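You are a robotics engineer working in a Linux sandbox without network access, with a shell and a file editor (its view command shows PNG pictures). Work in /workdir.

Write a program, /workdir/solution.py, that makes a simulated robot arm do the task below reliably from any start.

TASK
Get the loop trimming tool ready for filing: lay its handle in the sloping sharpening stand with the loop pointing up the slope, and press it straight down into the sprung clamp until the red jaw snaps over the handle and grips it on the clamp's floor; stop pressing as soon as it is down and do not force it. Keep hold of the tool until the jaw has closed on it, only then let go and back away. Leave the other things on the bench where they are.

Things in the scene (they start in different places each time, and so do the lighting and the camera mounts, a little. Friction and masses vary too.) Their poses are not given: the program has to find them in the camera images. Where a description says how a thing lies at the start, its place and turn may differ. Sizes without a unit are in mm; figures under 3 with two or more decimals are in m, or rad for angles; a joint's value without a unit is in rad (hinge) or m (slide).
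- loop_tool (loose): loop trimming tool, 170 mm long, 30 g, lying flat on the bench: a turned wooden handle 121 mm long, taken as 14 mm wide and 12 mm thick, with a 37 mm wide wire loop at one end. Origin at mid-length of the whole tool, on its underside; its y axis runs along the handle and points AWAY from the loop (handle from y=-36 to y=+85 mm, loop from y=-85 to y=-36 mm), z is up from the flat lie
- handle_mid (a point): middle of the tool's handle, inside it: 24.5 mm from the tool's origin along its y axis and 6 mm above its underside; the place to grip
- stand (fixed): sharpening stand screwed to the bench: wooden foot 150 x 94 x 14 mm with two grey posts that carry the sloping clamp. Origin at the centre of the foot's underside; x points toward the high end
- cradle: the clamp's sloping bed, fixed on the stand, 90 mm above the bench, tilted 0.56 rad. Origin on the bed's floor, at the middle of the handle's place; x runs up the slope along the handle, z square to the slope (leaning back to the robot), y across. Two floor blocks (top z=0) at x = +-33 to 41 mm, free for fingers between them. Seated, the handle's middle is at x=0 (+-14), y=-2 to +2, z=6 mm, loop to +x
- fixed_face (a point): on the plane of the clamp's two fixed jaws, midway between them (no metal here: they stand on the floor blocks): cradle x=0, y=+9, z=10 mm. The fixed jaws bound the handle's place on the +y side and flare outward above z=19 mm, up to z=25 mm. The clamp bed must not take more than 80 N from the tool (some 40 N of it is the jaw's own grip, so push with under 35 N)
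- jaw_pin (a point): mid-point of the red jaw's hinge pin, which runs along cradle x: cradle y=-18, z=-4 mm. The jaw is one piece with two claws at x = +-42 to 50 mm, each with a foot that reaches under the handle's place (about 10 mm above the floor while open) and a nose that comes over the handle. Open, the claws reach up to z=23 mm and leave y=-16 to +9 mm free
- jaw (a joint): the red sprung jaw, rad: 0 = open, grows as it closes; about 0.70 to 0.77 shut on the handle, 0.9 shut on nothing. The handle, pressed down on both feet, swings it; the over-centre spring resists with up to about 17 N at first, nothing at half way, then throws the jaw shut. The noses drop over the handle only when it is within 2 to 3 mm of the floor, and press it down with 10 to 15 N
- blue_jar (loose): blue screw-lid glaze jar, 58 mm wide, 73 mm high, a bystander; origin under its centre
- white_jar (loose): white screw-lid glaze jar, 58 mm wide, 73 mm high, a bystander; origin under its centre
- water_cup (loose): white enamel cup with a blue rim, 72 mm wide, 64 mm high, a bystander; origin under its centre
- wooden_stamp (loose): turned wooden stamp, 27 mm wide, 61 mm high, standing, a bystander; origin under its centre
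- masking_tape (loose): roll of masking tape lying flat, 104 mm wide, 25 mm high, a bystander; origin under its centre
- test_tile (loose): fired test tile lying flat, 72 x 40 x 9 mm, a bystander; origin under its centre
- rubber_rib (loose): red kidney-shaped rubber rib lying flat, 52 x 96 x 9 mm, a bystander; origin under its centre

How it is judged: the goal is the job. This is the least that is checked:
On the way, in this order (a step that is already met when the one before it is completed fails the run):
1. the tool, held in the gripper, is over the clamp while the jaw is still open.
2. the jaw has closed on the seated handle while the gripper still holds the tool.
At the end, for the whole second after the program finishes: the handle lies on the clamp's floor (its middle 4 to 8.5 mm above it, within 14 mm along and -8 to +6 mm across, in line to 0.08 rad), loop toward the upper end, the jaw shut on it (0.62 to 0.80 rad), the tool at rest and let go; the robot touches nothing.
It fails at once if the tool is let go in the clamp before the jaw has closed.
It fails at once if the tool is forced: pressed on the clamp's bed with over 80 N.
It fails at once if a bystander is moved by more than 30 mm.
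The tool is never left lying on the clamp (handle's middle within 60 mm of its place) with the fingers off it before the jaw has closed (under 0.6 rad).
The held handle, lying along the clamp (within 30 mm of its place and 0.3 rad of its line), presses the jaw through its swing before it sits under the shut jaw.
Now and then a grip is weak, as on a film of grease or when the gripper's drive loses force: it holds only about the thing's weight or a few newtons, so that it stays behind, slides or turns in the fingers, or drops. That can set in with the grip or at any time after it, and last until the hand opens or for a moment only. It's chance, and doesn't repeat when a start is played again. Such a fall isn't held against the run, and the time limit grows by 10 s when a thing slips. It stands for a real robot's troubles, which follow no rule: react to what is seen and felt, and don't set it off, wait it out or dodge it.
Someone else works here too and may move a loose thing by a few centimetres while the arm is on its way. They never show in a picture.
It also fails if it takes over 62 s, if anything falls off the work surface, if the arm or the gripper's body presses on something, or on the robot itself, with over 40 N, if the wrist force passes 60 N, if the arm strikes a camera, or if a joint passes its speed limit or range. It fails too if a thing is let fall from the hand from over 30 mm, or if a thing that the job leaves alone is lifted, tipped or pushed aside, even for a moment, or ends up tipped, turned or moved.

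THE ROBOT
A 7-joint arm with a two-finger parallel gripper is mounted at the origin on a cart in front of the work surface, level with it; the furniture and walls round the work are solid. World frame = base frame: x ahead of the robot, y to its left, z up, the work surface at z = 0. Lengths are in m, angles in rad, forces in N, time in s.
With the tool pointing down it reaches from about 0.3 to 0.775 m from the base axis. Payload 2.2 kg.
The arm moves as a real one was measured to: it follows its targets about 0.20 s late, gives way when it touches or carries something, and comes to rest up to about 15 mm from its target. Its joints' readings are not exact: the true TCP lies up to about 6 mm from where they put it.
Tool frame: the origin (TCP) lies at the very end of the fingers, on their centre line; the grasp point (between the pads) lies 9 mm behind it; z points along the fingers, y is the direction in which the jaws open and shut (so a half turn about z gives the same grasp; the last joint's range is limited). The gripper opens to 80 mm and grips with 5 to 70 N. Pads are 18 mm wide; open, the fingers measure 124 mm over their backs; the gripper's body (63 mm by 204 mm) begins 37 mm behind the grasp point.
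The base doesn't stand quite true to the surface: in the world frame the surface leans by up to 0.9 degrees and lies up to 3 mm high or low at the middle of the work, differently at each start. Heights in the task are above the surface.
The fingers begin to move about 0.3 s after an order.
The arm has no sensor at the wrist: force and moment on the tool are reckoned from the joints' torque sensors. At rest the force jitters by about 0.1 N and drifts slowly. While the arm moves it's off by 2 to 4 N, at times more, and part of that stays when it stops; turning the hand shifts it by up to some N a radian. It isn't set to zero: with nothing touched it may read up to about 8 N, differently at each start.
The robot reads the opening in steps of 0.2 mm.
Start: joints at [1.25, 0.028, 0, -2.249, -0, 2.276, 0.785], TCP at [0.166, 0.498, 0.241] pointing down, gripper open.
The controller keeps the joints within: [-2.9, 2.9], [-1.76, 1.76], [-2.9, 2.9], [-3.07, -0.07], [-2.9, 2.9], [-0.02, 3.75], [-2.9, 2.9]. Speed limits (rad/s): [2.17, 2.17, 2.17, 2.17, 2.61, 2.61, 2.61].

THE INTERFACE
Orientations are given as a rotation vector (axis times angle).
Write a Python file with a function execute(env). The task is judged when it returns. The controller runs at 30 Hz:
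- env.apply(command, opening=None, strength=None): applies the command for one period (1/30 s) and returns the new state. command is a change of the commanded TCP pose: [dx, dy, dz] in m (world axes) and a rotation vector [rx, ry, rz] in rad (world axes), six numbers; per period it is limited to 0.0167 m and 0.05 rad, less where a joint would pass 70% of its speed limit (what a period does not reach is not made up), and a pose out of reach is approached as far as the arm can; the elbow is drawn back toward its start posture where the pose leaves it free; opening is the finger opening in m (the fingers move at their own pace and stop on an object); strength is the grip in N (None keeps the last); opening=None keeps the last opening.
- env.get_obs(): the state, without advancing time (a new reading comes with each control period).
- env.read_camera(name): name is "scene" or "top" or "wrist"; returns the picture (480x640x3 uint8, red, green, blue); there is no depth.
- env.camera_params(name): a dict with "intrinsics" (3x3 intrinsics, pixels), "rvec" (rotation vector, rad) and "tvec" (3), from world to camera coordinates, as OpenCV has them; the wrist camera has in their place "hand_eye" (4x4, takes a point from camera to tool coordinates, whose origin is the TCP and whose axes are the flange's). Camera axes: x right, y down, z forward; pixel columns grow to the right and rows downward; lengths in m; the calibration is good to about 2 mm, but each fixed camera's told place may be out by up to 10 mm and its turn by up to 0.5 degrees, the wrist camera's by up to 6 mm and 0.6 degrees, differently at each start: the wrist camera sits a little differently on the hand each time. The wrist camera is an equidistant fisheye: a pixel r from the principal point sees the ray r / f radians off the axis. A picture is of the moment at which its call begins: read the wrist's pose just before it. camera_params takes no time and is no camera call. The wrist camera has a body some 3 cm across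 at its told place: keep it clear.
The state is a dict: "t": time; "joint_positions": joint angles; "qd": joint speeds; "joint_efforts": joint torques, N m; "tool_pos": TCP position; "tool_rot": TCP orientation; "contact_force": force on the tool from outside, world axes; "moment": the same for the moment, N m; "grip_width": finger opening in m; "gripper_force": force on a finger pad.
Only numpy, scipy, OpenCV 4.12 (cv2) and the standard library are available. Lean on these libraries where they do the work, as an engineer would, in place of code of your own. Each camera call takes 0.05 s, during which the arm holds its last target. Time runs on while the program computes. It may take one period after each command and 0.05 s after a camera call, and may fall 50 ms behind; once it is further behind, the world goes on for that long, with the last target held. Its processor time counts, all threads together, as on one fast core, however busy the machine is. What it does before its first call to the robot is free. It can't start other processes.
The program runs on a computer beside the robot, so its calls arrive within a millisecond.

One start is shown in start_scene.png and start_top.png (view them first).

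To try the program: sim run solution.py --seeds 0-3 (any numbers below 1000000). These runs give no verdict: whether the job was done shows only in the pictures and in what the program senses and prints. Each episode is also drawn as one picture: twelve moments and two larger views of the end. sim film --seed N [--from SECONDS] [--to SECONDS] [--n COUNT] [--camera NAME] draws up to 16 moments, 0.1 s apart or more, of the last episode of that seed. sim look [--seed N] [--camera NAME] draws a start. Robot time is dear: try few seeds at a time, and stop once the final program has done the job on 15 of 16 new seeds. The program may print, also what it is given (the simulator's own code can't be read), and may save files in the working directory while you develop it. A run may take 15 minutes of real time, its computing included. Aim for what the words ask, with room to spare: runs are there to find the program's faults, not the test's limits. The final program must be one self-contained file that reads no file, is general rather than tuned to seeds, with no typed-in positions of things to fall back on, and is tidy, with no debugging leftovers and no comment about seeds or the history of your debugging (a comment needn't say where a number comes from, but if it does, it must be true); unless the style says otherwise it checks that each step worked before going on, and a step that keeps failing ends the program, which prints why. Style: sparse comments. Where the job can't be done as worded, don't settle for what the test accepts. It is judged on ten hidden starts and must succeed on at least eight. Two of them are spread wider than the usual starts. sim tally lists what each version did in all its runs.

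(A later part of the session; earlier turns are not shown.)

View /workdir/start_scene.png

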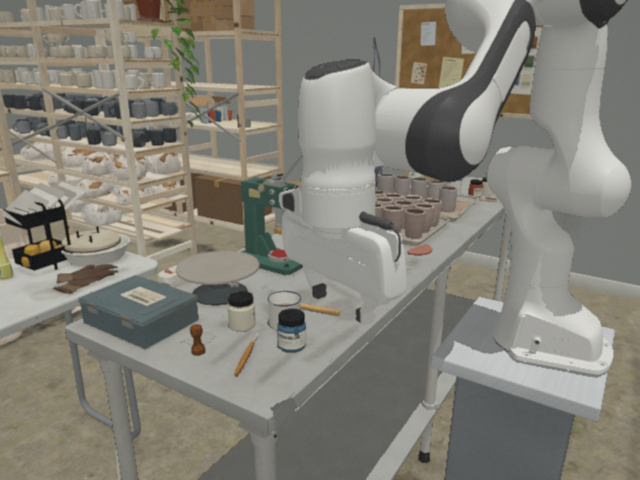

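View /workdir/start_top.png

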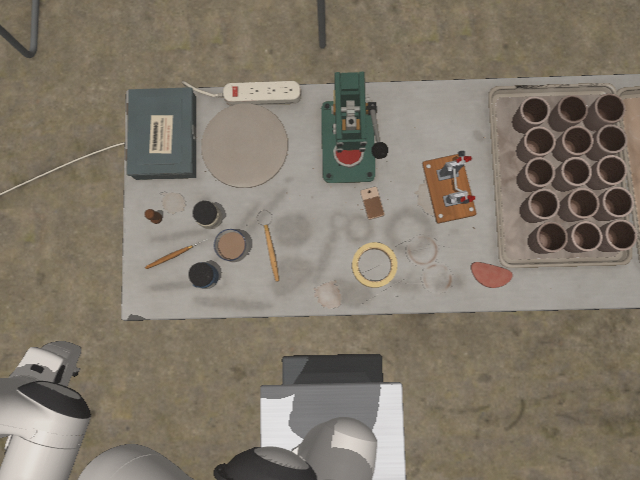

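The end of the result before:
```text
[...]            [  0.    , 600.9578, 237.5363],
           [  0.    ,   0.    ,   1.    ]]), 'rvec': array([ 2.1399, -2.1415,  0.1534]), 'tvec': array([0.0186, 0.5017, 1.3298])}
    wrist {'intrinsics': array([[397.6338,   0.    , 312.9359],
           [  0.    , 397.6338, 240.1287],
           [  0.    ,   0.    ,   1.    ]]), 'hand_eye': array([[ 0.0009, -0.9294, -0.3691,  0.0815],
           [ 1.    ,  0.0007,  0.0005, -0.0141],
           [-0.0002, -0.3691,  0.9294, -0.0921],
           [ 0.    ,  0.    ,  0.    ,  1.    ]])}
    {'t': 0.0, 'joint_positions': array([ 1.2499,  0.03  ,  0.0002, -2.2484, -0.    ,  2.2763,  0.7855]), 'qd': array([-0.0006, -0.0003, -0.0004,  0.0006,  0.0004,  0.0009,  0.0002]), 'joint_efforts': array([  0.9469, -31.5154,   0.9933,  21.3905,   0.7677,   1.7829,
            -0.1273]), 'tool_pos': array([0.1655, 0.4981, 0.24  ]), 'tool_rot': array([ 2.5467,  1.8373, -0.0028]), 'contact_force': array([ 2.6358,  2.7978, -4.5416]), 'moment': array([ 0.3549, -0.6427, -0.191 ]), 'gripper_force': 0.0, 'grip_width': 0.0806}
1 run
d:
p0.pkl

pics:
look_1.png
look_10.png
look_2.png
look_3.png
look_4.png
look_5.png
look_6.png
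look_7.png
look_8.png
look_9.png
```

```bash
cd /workdir; cat > dev/t0.py <<'E'
import cv2,numpy as np,pickle
d=pickle.load(open('d/p0.pkl','rb'));p=d['p']['top']
R=cv2.Rodrigues(p['rvec'])[0];print(-R.T@p['tvec'])
def bp(u,v,z=0):
    r=R.T@np.linalg.solve(p['intrinsics'],[u,v,1]);c=-R.T@p['tvec'];return c+r*(z-c[2])/r[2]
for uv in [(292,250),(292,215),(457,192),(350,150),(388,160),(130,320),(130,95),(492,200)]:print(uv,bp(*uv).round(3))
out=[]
for i in range(1,9):
    I=cv2.imread(f'pics/look_{i}.png');h=cv2.cvtColor(I,cv2.COLOR_BGR2HSV)
    m=cv2.inRange(h,(8,90,60),(22,255,255));J=I//2;J[m>0]=(0,255,0);out.append(J[40:350])
cv2.imwrite('m.png',np.vstack([np.hstack(out[k:k+2]) for k in (0,2,4,6)]))
E
python3 dev/t0.py
```

View /workdir/m.png

```text
[0.29794248 0.0095131  1.38975711]
(292, 250) [0.478 0.084 0.   ]
(292, 215) [0.561 0.084 0.   ]
(457, 192) [ 0.616 -0.305  0.   ]
(350, 150) [ 0.719 -0.053  0.   ]
(388, 160) [ 0.694 -0.144  0.   ]
(130, 320) [0.316 0.455 0.   ]
(130, 95) [0.858 0.48  0.   ]
(492, 200) [ 0.596 -0.387  0.   ]
```

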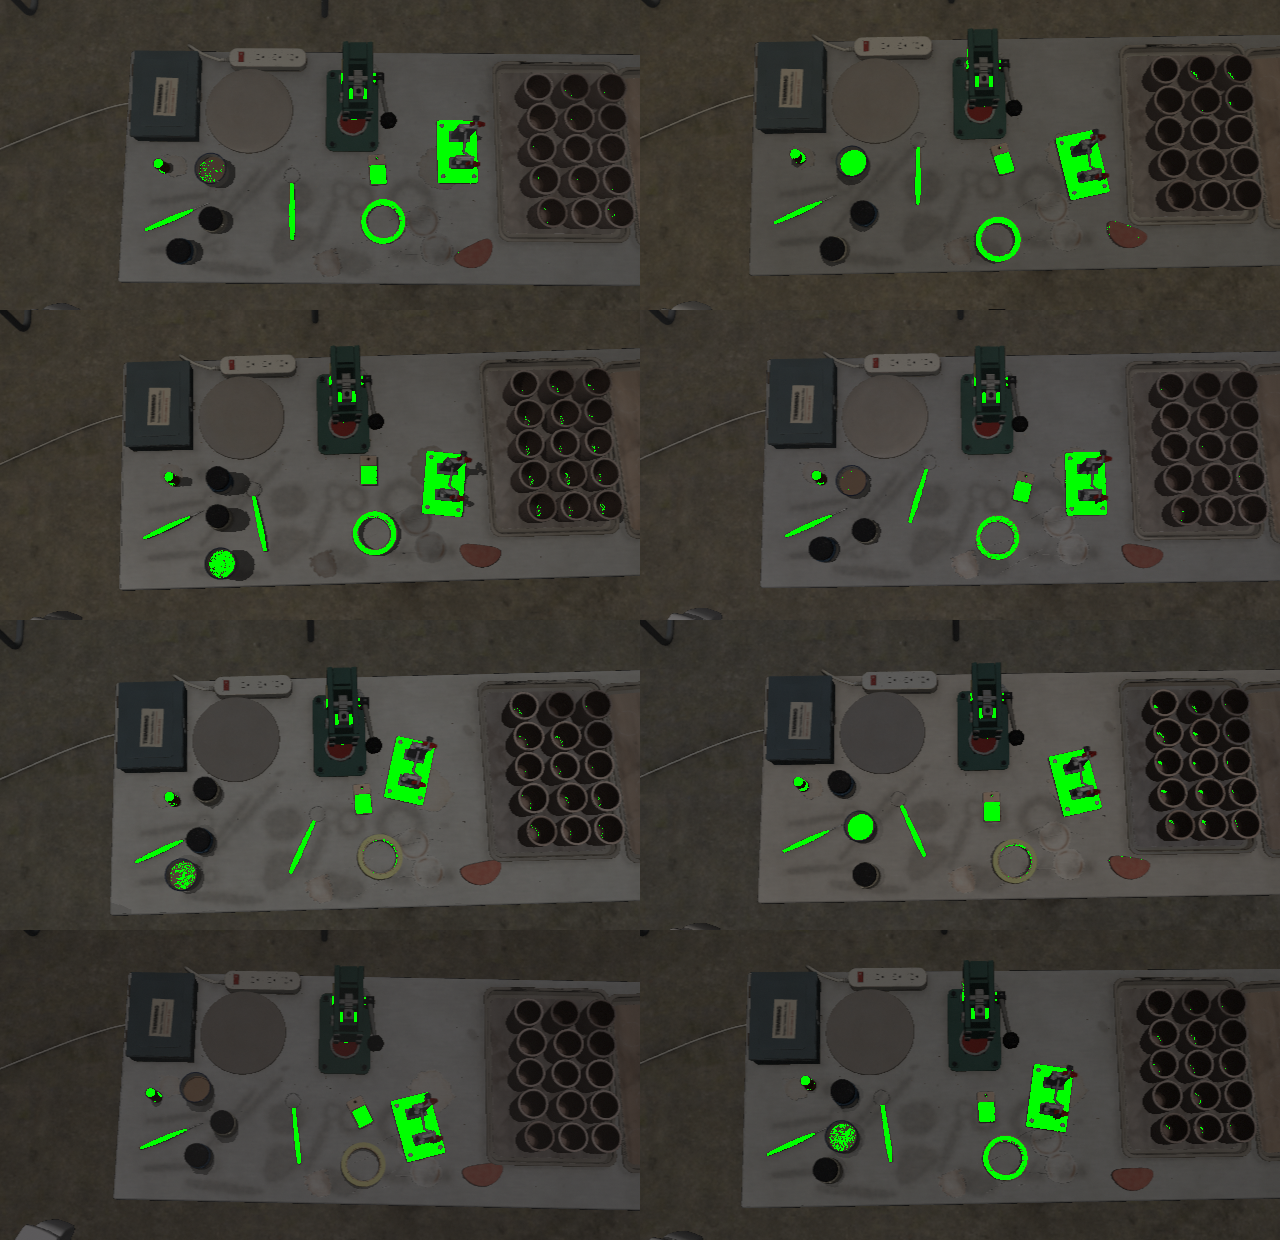

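```bash
cd /workdir; for s in $(seq 8 31); do sim look --seed $s --camera top; done | tail -1; mkdir -p d/top; for i in 1 2 3 4 5 6 7 8; do cp pics/look_$i.png d/top/$((i-1)).png; done; for i in $(seq 11 34); do cp pics/look_$i.png d/top/$((i-3)).png; done
python3 -c "
import cv2,numpy as np
I=[cv2.imread(f'd/top/{i}.png')[80:330,110:530] for i in range(8,32)]
cv2.imwrite('m.png',np.vstack([np.hstack(I[k:k+4]) for k in range(0,24,4)]))"
```

View /workdir/m.png

```text
picture: /workdir/pics/look_34.png
```

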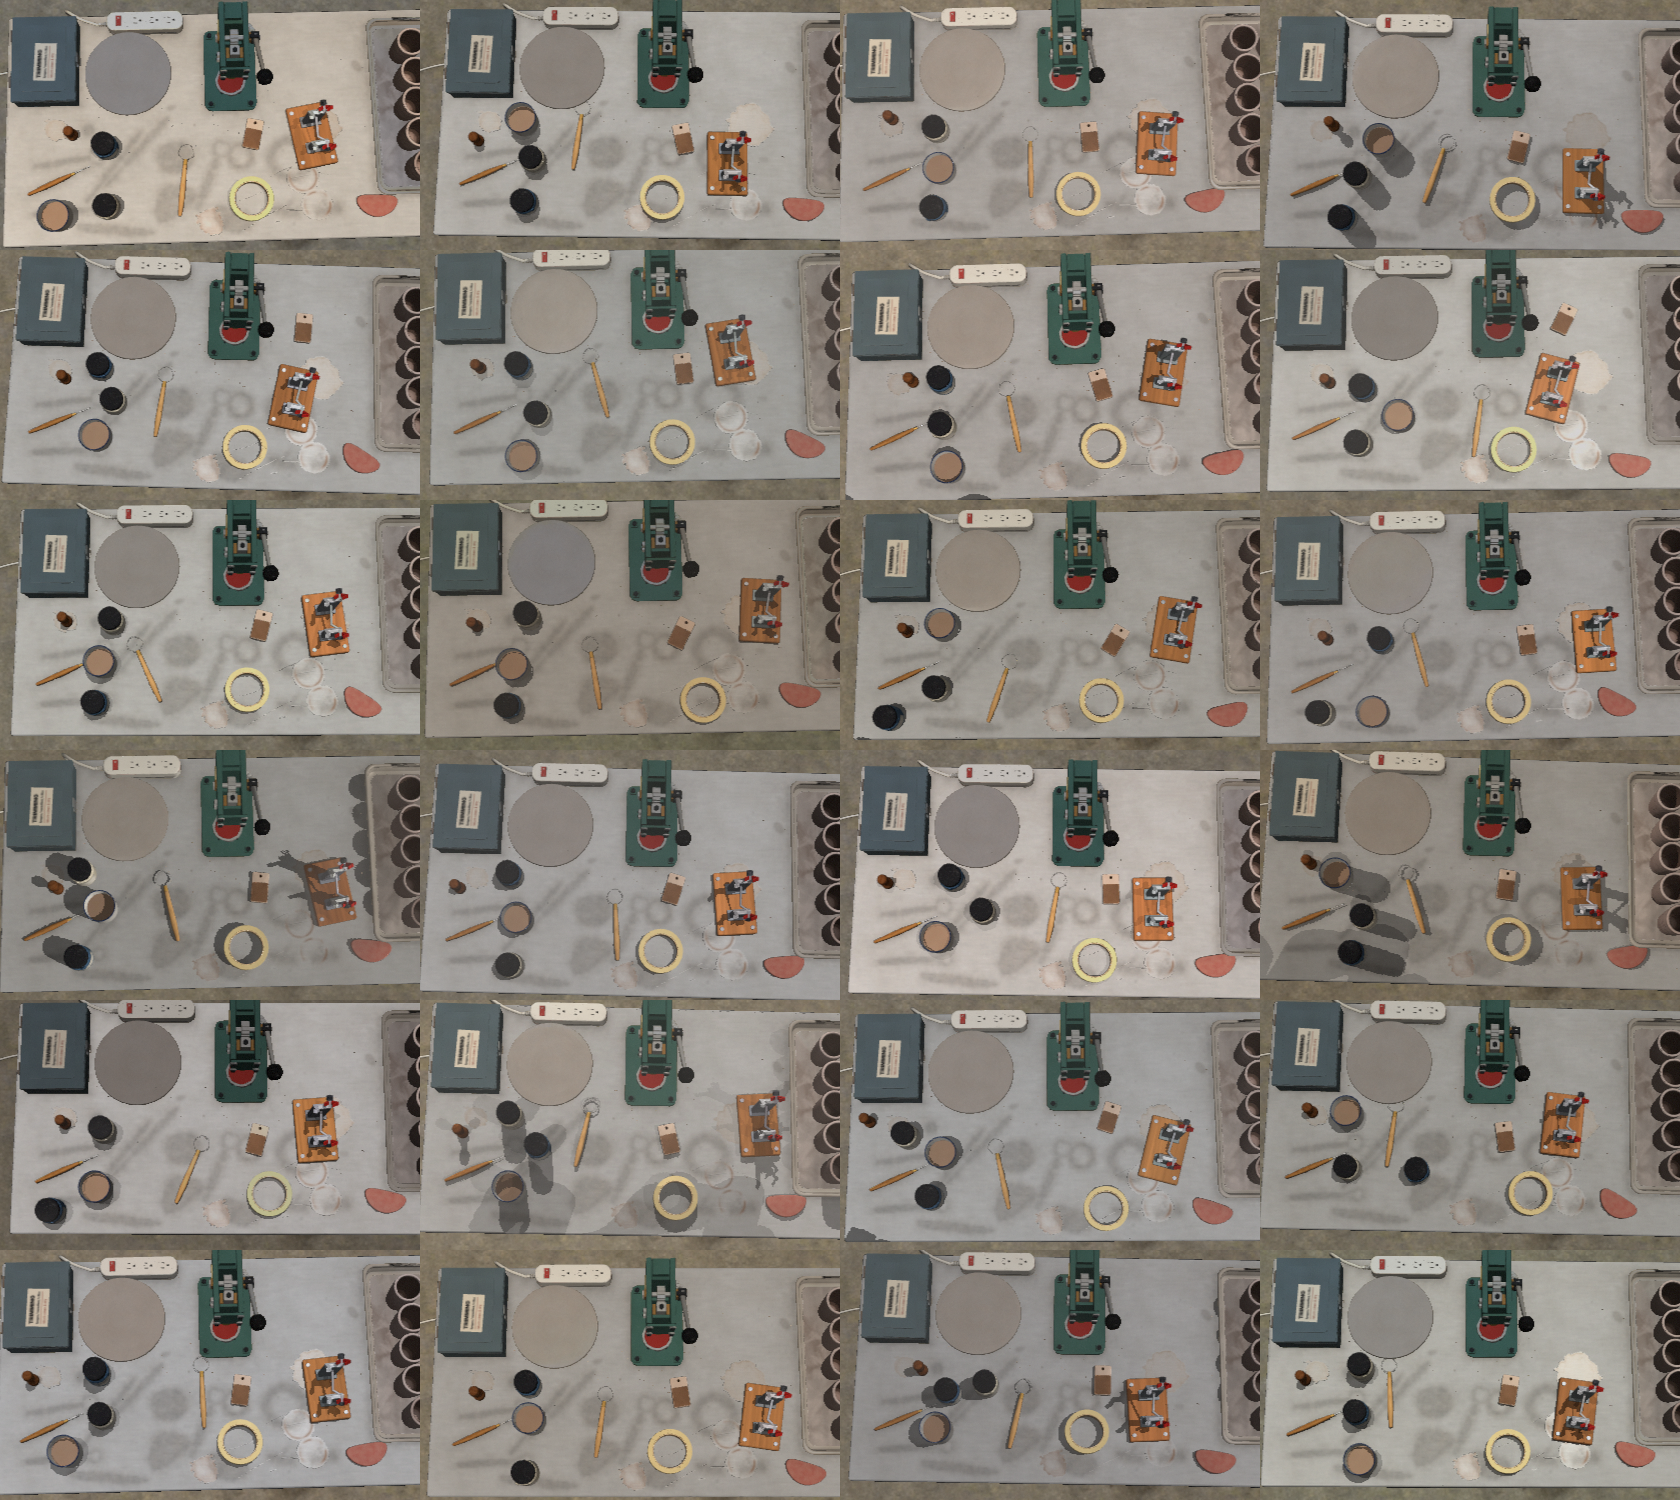

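```bash
cd /workdir; cat > dev/p1.py <<'E'
import numpy as np, cv2, pickle
from scipy.spatial.transform import Rotation as Rot
def hand(yaw,tilt=0): return Rot.from_euler('ZYX',[yaw,-tilt,np.pi])
def execute(env):
    np.set_printoptions(precision=4,suppress=True)
    o=env.get_obs(); S=dict(p=o['tool_pos'].copy(),R=Rot.from_rotvec(o['tool_rot']))
    log=[];shots=[]
    def step(p,R,**k):
        o=env.apply(np.r_[p-S['p'],(R*S['R'].inv()).as_rotvec()],**k);S['p']=p.copy();S['R']=R
        log.append(dict(o,cp=p.copy(),cR=R.as_rotvec()));return o
    def move(p,R,T,hold=1.0,**k):
        p=np.array(p,float);p0,R0=S['p'],S['R'];w=(R*R0.inv()).as_rotvec();n=int(T*30)
        for i in range(1,n+1):
            s=i/n;s=s*s*(3-2*s);step(p0+(p-p0)*s,Rot.from_rotvec(w*s)*R0,**k)
        for i in range(int(hold*30)):o=step(p,R)
        print(round(o['t'],2),'err',(o['tool_pos']-p)*1e3,(Rot.from_rotvec(o['tool_rot'])*R.inv()).as_rotvec(),o['contact_force'],o['grip_width'])
    def shot():
        o=env.get_obs();shots.append((o,env.read_camera('wrist')))
    shot()
    move([.45,.084,.2],hand(0),2.2);shot();top=env.read_camera('top');sc=env.read_camera('scene')
    move([.478,.084,.08],hand(0),1.);shot()
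    move([.478,.084,.08],hand(0),.1,opening=.04);shot()
    move([.478,.084,.08],hand(0),.1,opening=.013);shot()
    move([.478,.084,.08],hand(0),.1,opening=0);shot()
    move([.45,0,.25],hand(0),1.,opening=.08)
    c=np.array([.612,-.303,.09]);R=hand(0,.56);M=Rot.from_euler('y',-.56)
    move(c+[-.06,0,.14],hand(0),1.5);shot()
    for q in ([0,0,.13],[0,0,.09],[0,0,.06],[-.04,0,.07],[-.02,.06,.08],[-.02,-.06,.08]):
        move(c+M.apply(q),R,1.);shot()
    move(c+[-.12,0,.07],hand(0,.9),1.2);shot()
    move(c+[-.05,0,.12],hand(0,.3),1.2)
    move(c+[0,0,.12],hand(1.2,0),1.6);shot()
    move(c+[0,0,.12],hand(-1.2,0),3);shot()
    pickle.dump(dict(log=log,shots=shots,top=top,sc=sc,p={n:env.camera_params(n) for n in ('scene','top','wrist')}),open('/workdir/d/p1.pkl','wb'))
E
sim run dev/p1.py --seeds 0; python3 -c "
import cv2,numpy as np,pickle
d=pickle.load(open('d/p1.pkl','rb'));I=[s[1][...,::-1] for s in d['shots']];print(len(I))
cv2.imwrite('m.png',np.vstack([np.hstack(I[k:k+3]) for k in (0,3)]))
I=I[6:]+[d['top'][...,::-1],d['sc'][...,::-1]]
cv2.imwrite('m2.png',np.vstack([np.hstack(I[k:k+3]) for k in (0,3,6,9)]))"
```

View /workdir/m.png

View /workdir/m2.png

```text
seed 0: ran (38.2 s)
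  peaks (forces smoothed over 0.04 s; joint_speed as a share of its limit): {'wrist_N': 1.38, 'joint_speed': 0.59}
  printed:
    3.25 err [-4.8021 -2.9534 -0.5814] [-0.0115  0.0053  0.0142] [ 8.7653 -3.501  -6.7491] 0.0806
    5.4 err [-4.2955 -0.7177 -1.1208] [-0.007   0.0082 -0.0107] [ 7.0297 -4.1474 -5.6534] 0.0806
    6.55 err [-4.3765  0.2161 -1.396 ] [ 0.0019  0.0102 -0.0131] [ 7.6509 -4.2299 -5.836 ] 0.039928000000000005
    7.7 err [-4.2605 -0.1834 -1.5393] [ 0.003   0.0108 -0.0057] [ 7.914  -3.5601 -6.0776] 0.012896000000000001
    8.85 err [-4.204  -0.4    -1.6151] [ 0.0037  0.0111 -0.0005] [ 8.1161 -3.3531 -5.8451] 0.000496
    10.9 err [ 5.2037  2.4387 -2.6523] [ 0.0072 -0.0051 -0.0189] [ 8.4886 -3.4859 -4.0345] 0.08010400000000001
    13.4 err [-0.987   1.2633 -3.1855] [-0.0091 -0.0108 -0.0095] [ 8.848  -3.4438 -4.7159] 0.08010400000000001
    15.45 err [ 5.5691 -2.0173 -5.9461] [ 0.0121  0.0087 -0.003 ] [ 7.2754 -4.7625 -1.6216] 0.08010400000000001
    17.5 err [-3.5808  3.6205 -0.4835] [ 0.0131  0.0072 -0.0067] [ 7.0594 -4.1243 -1.8913] 0.08010400000000001
    19.55 err [-3.5885  2.4234 -0.6149] [0.0027 0.0044 0.0109] [ 7.9904 -4.1287 -1.5029] 0.08010400000000001
    21.6 err [ 1.262  -0.1682  0.3188] [ 0.0083 -0.0012  0.0028] [ 8.7822 -2.877  -1.2237] 0.08010400000000001
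    23.65 err [ 4.1121 -1.113  -4.4534] [ 0.0102 -0.0018  0.0095] [ 7.715  -3.9382 -1.3346] 0.08010400000000001
    25.7 err [-3.4515  2.1881 -0.2693] [ 0.0011 -0.0047 -0.0233] [ 5.8545 -3.0862 -0.9541] 0.08010400000000001
    27.95 err [ 3.1544 -0.8991 -0.5317] [ 0.0071 -0.0068  0.0107] [ 5.8765 -3.257   1.0027] 0.08010400000000001
    30.2 err [ 1.5859 -0.6217 -7.8947] [-0.0029 -0.0095 -0.0051] [ 8.1446 -2.6806 -3.5381] 0.08010400000000001
    32.8 err [-1.0853 -0.2979 -4.0449] [-0.0104 -0.0071 -0.0121] [ 2.2679  3.1116 -4.2131] 0.08010400000000001
    36.85 err [ 1.6559 -0.3544 -5.0448] [-0.0034 -0.0084  0.011 ] [  2.7271 -11.8084  -3.5782] 0.08010400000000001
seed 0 drawn, picture: /workdir/pics/film_2_0.png
1 run
16
```

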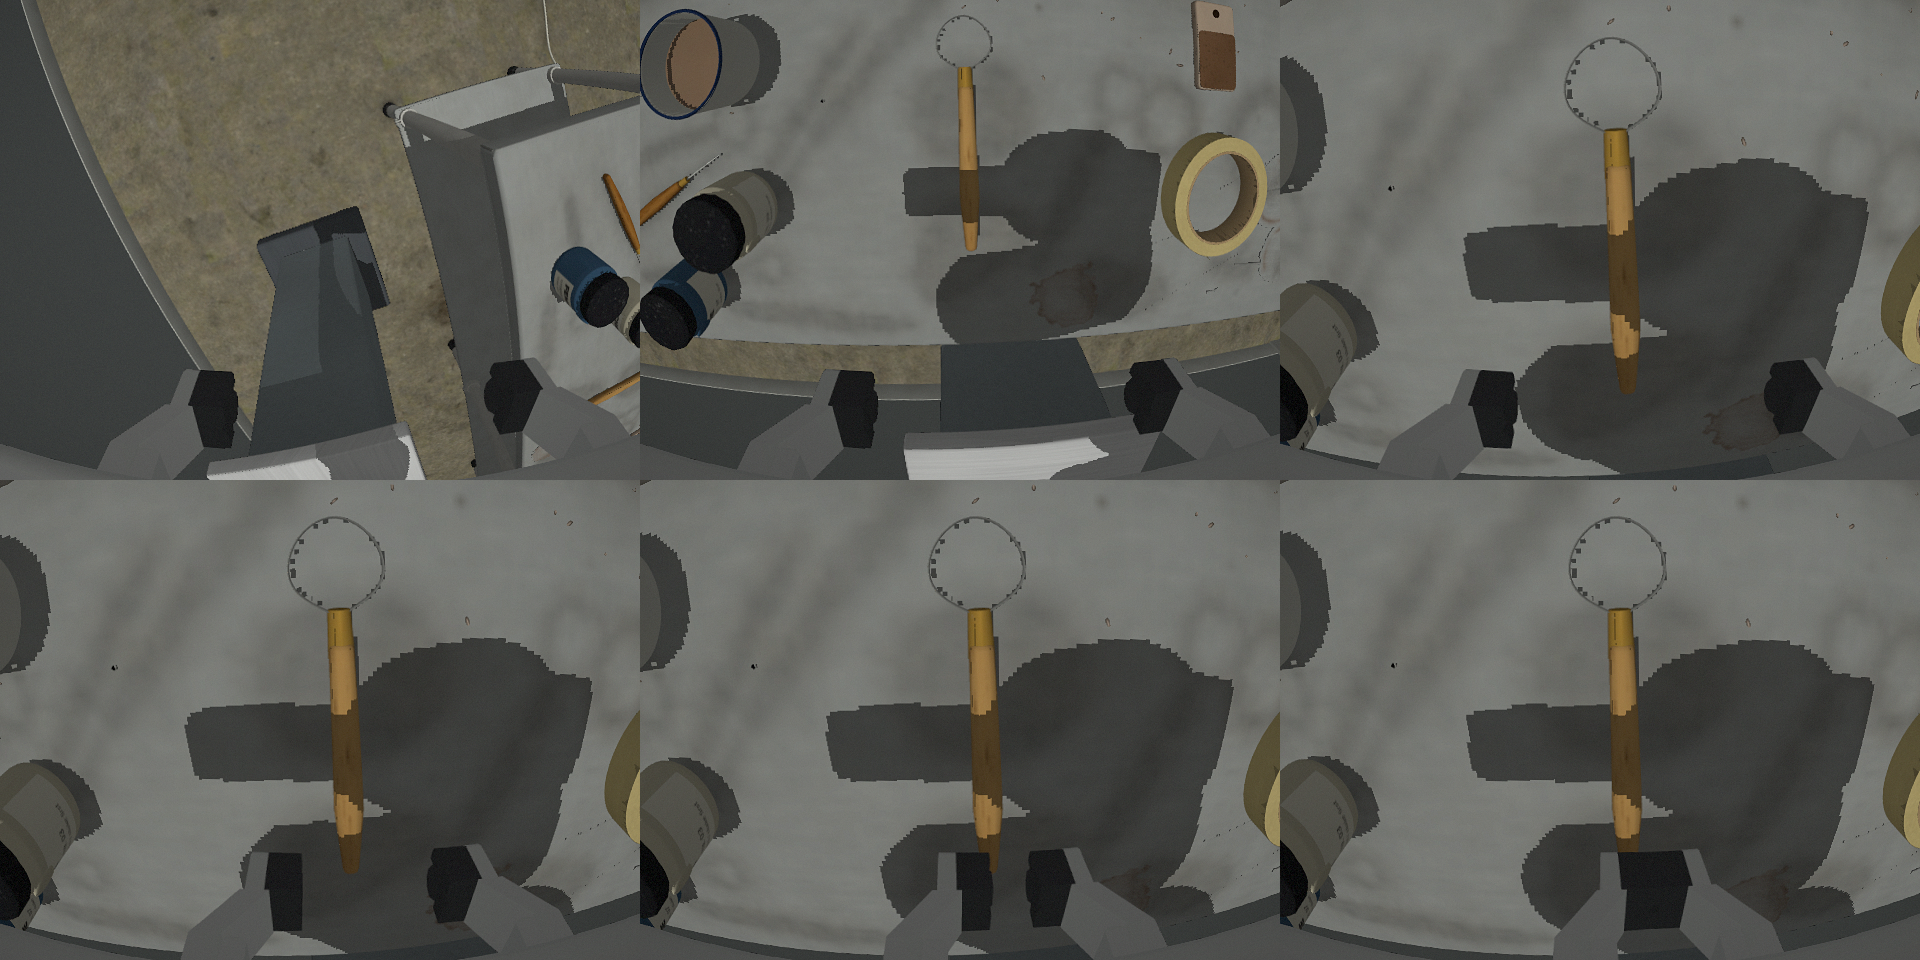

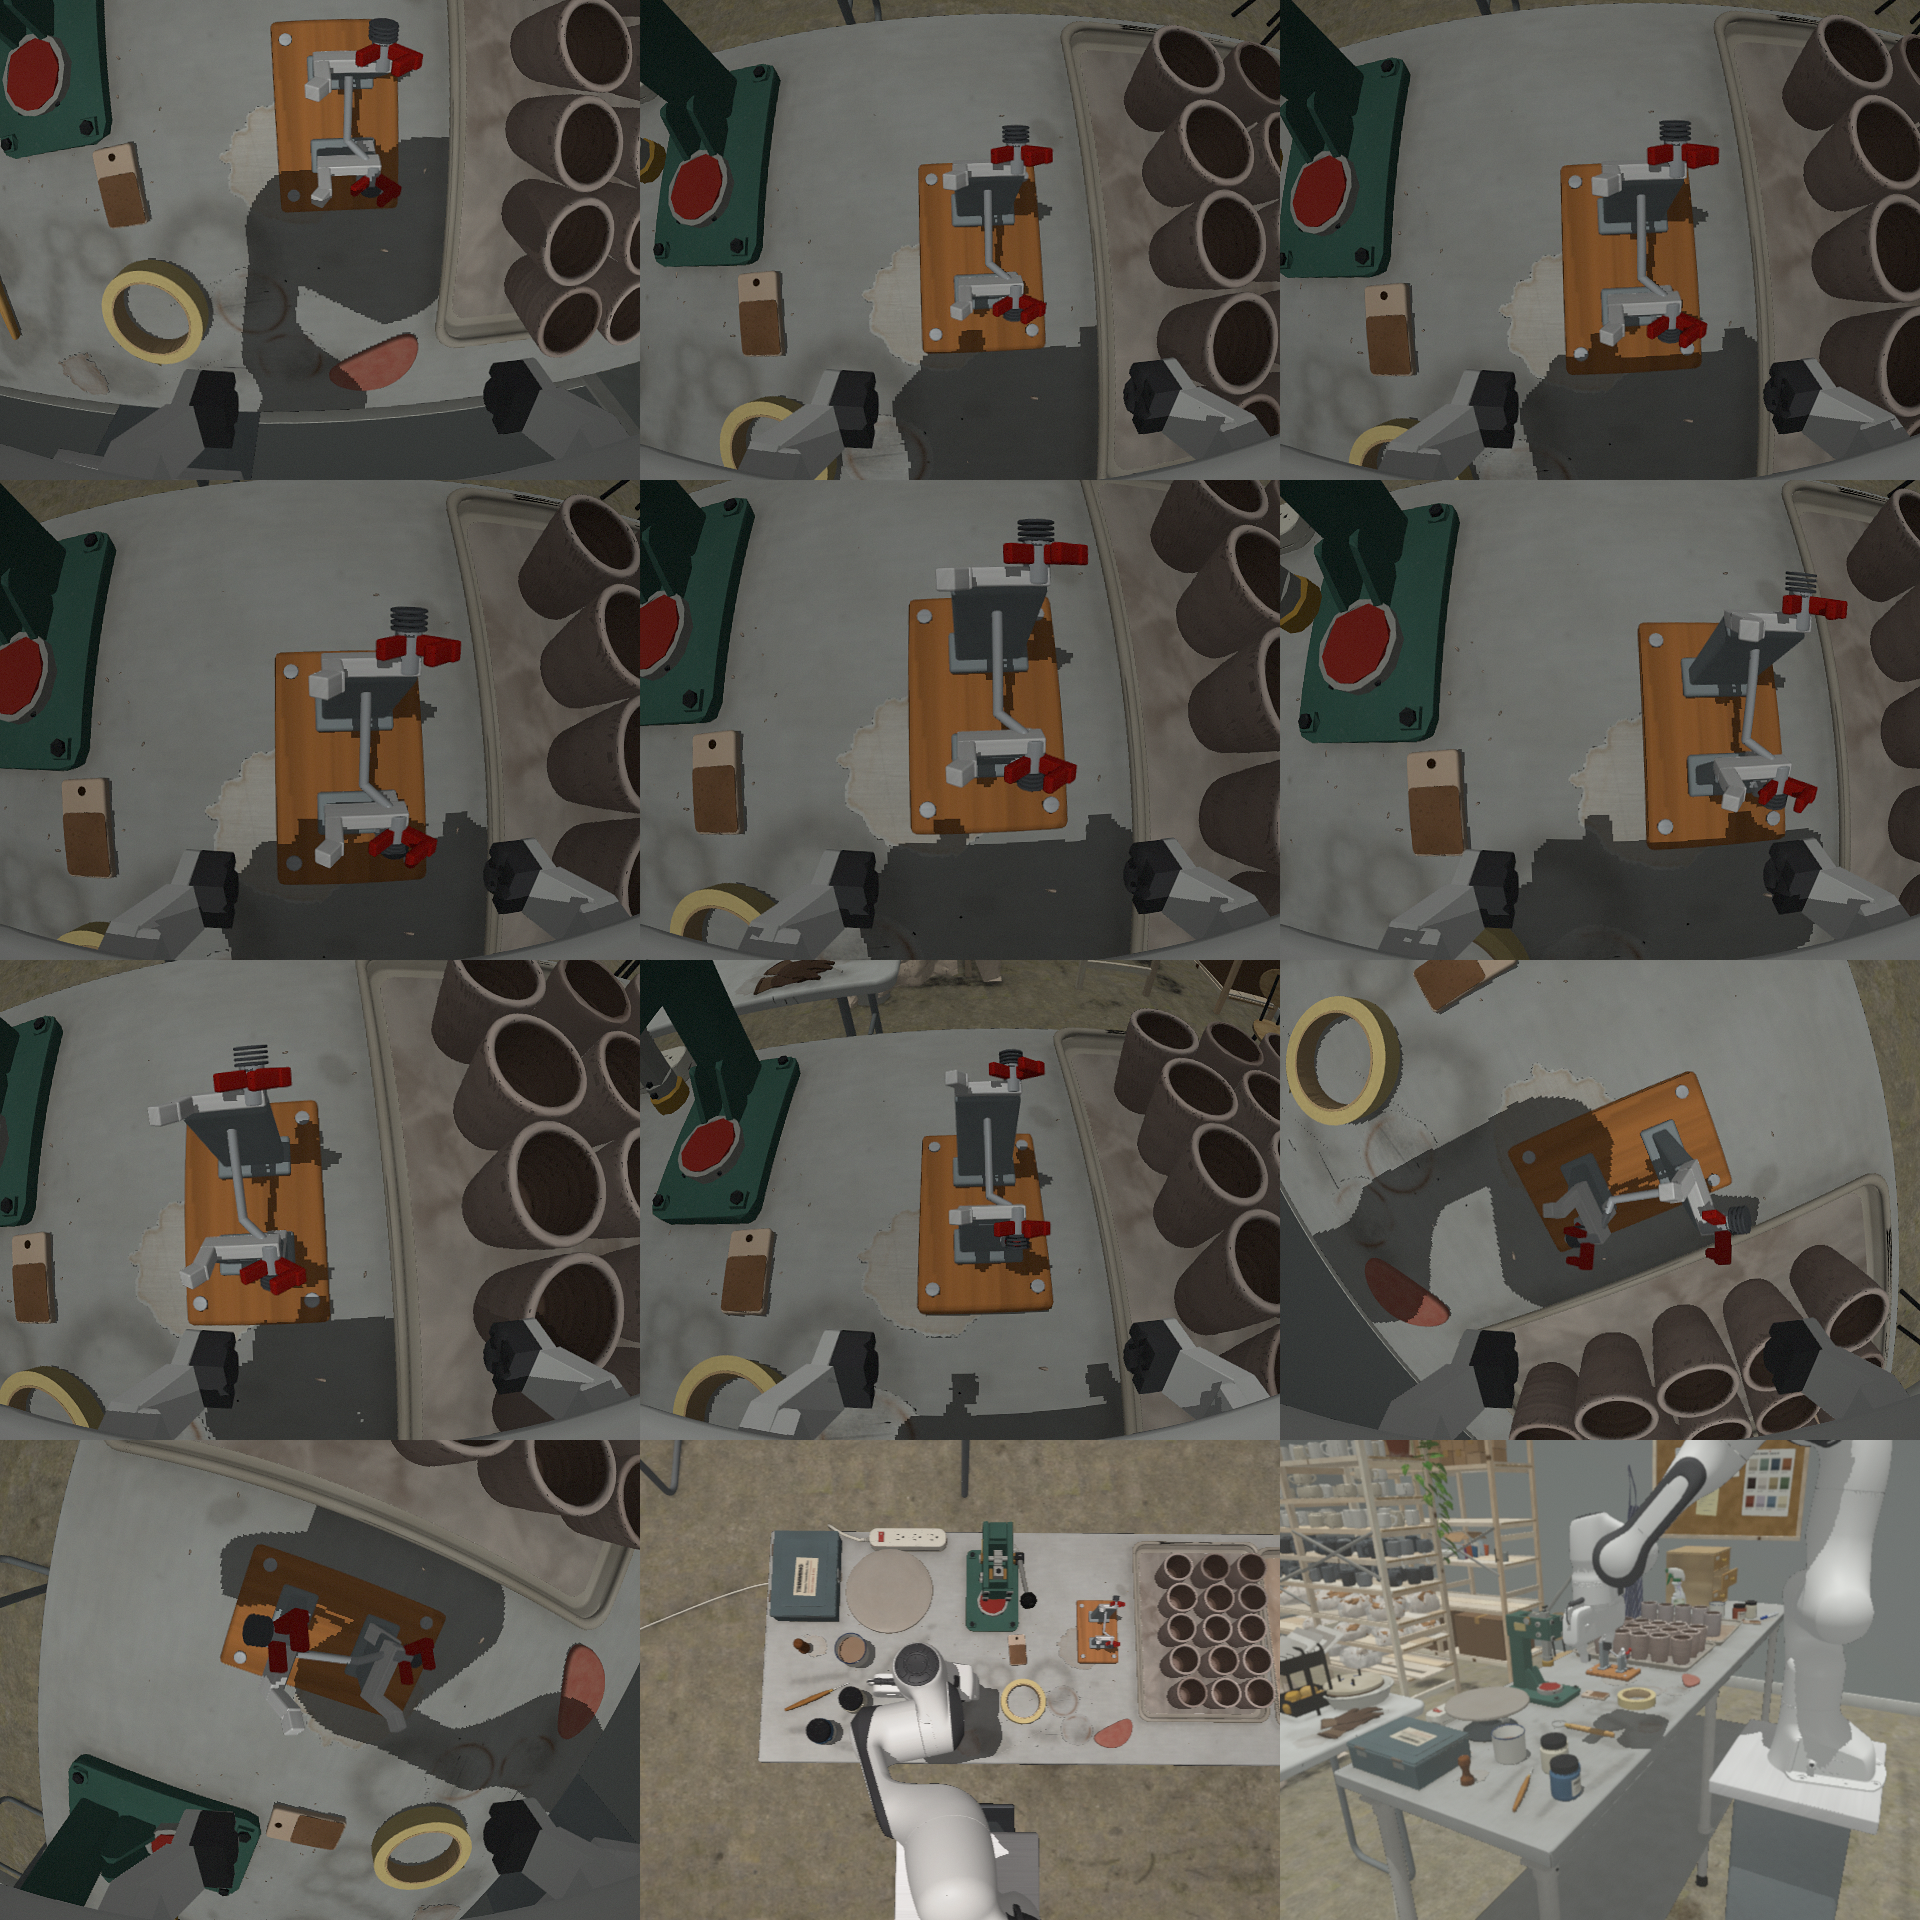

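```bash
cd /workdir; python3 -c "
import cv2,numpy as np,pickle
d=pickle.load(open('d/p1.pkl','rb'));I=[s[1][...,::-1] for s in d['shots']]
def z(i,x,y,w,h,k=4):
    J=cv2.resize(I[i][y:y+h,x:x+w],None,fx=k,fy=k,interpolation=cv2.INTER_CUBIC);return (255*(J/255.)**.7).astype('uint8')
cv2.imwrite('m.png',np.vstack([np.hstack([z(9,270,110,200,300,3),z(10,260,25,200,300,3),z(12,130,70,200,300,3)]),np.hstack([z(14,240,140,300,200,3),z(15,200,100,300,200,3)])]))
cv2.imwrite('m2.png',np.vstack([z(i,160,340,420,140) for i in (2,3,5)]))"
```

View /workdir/m.png

View /workdir/m2.png

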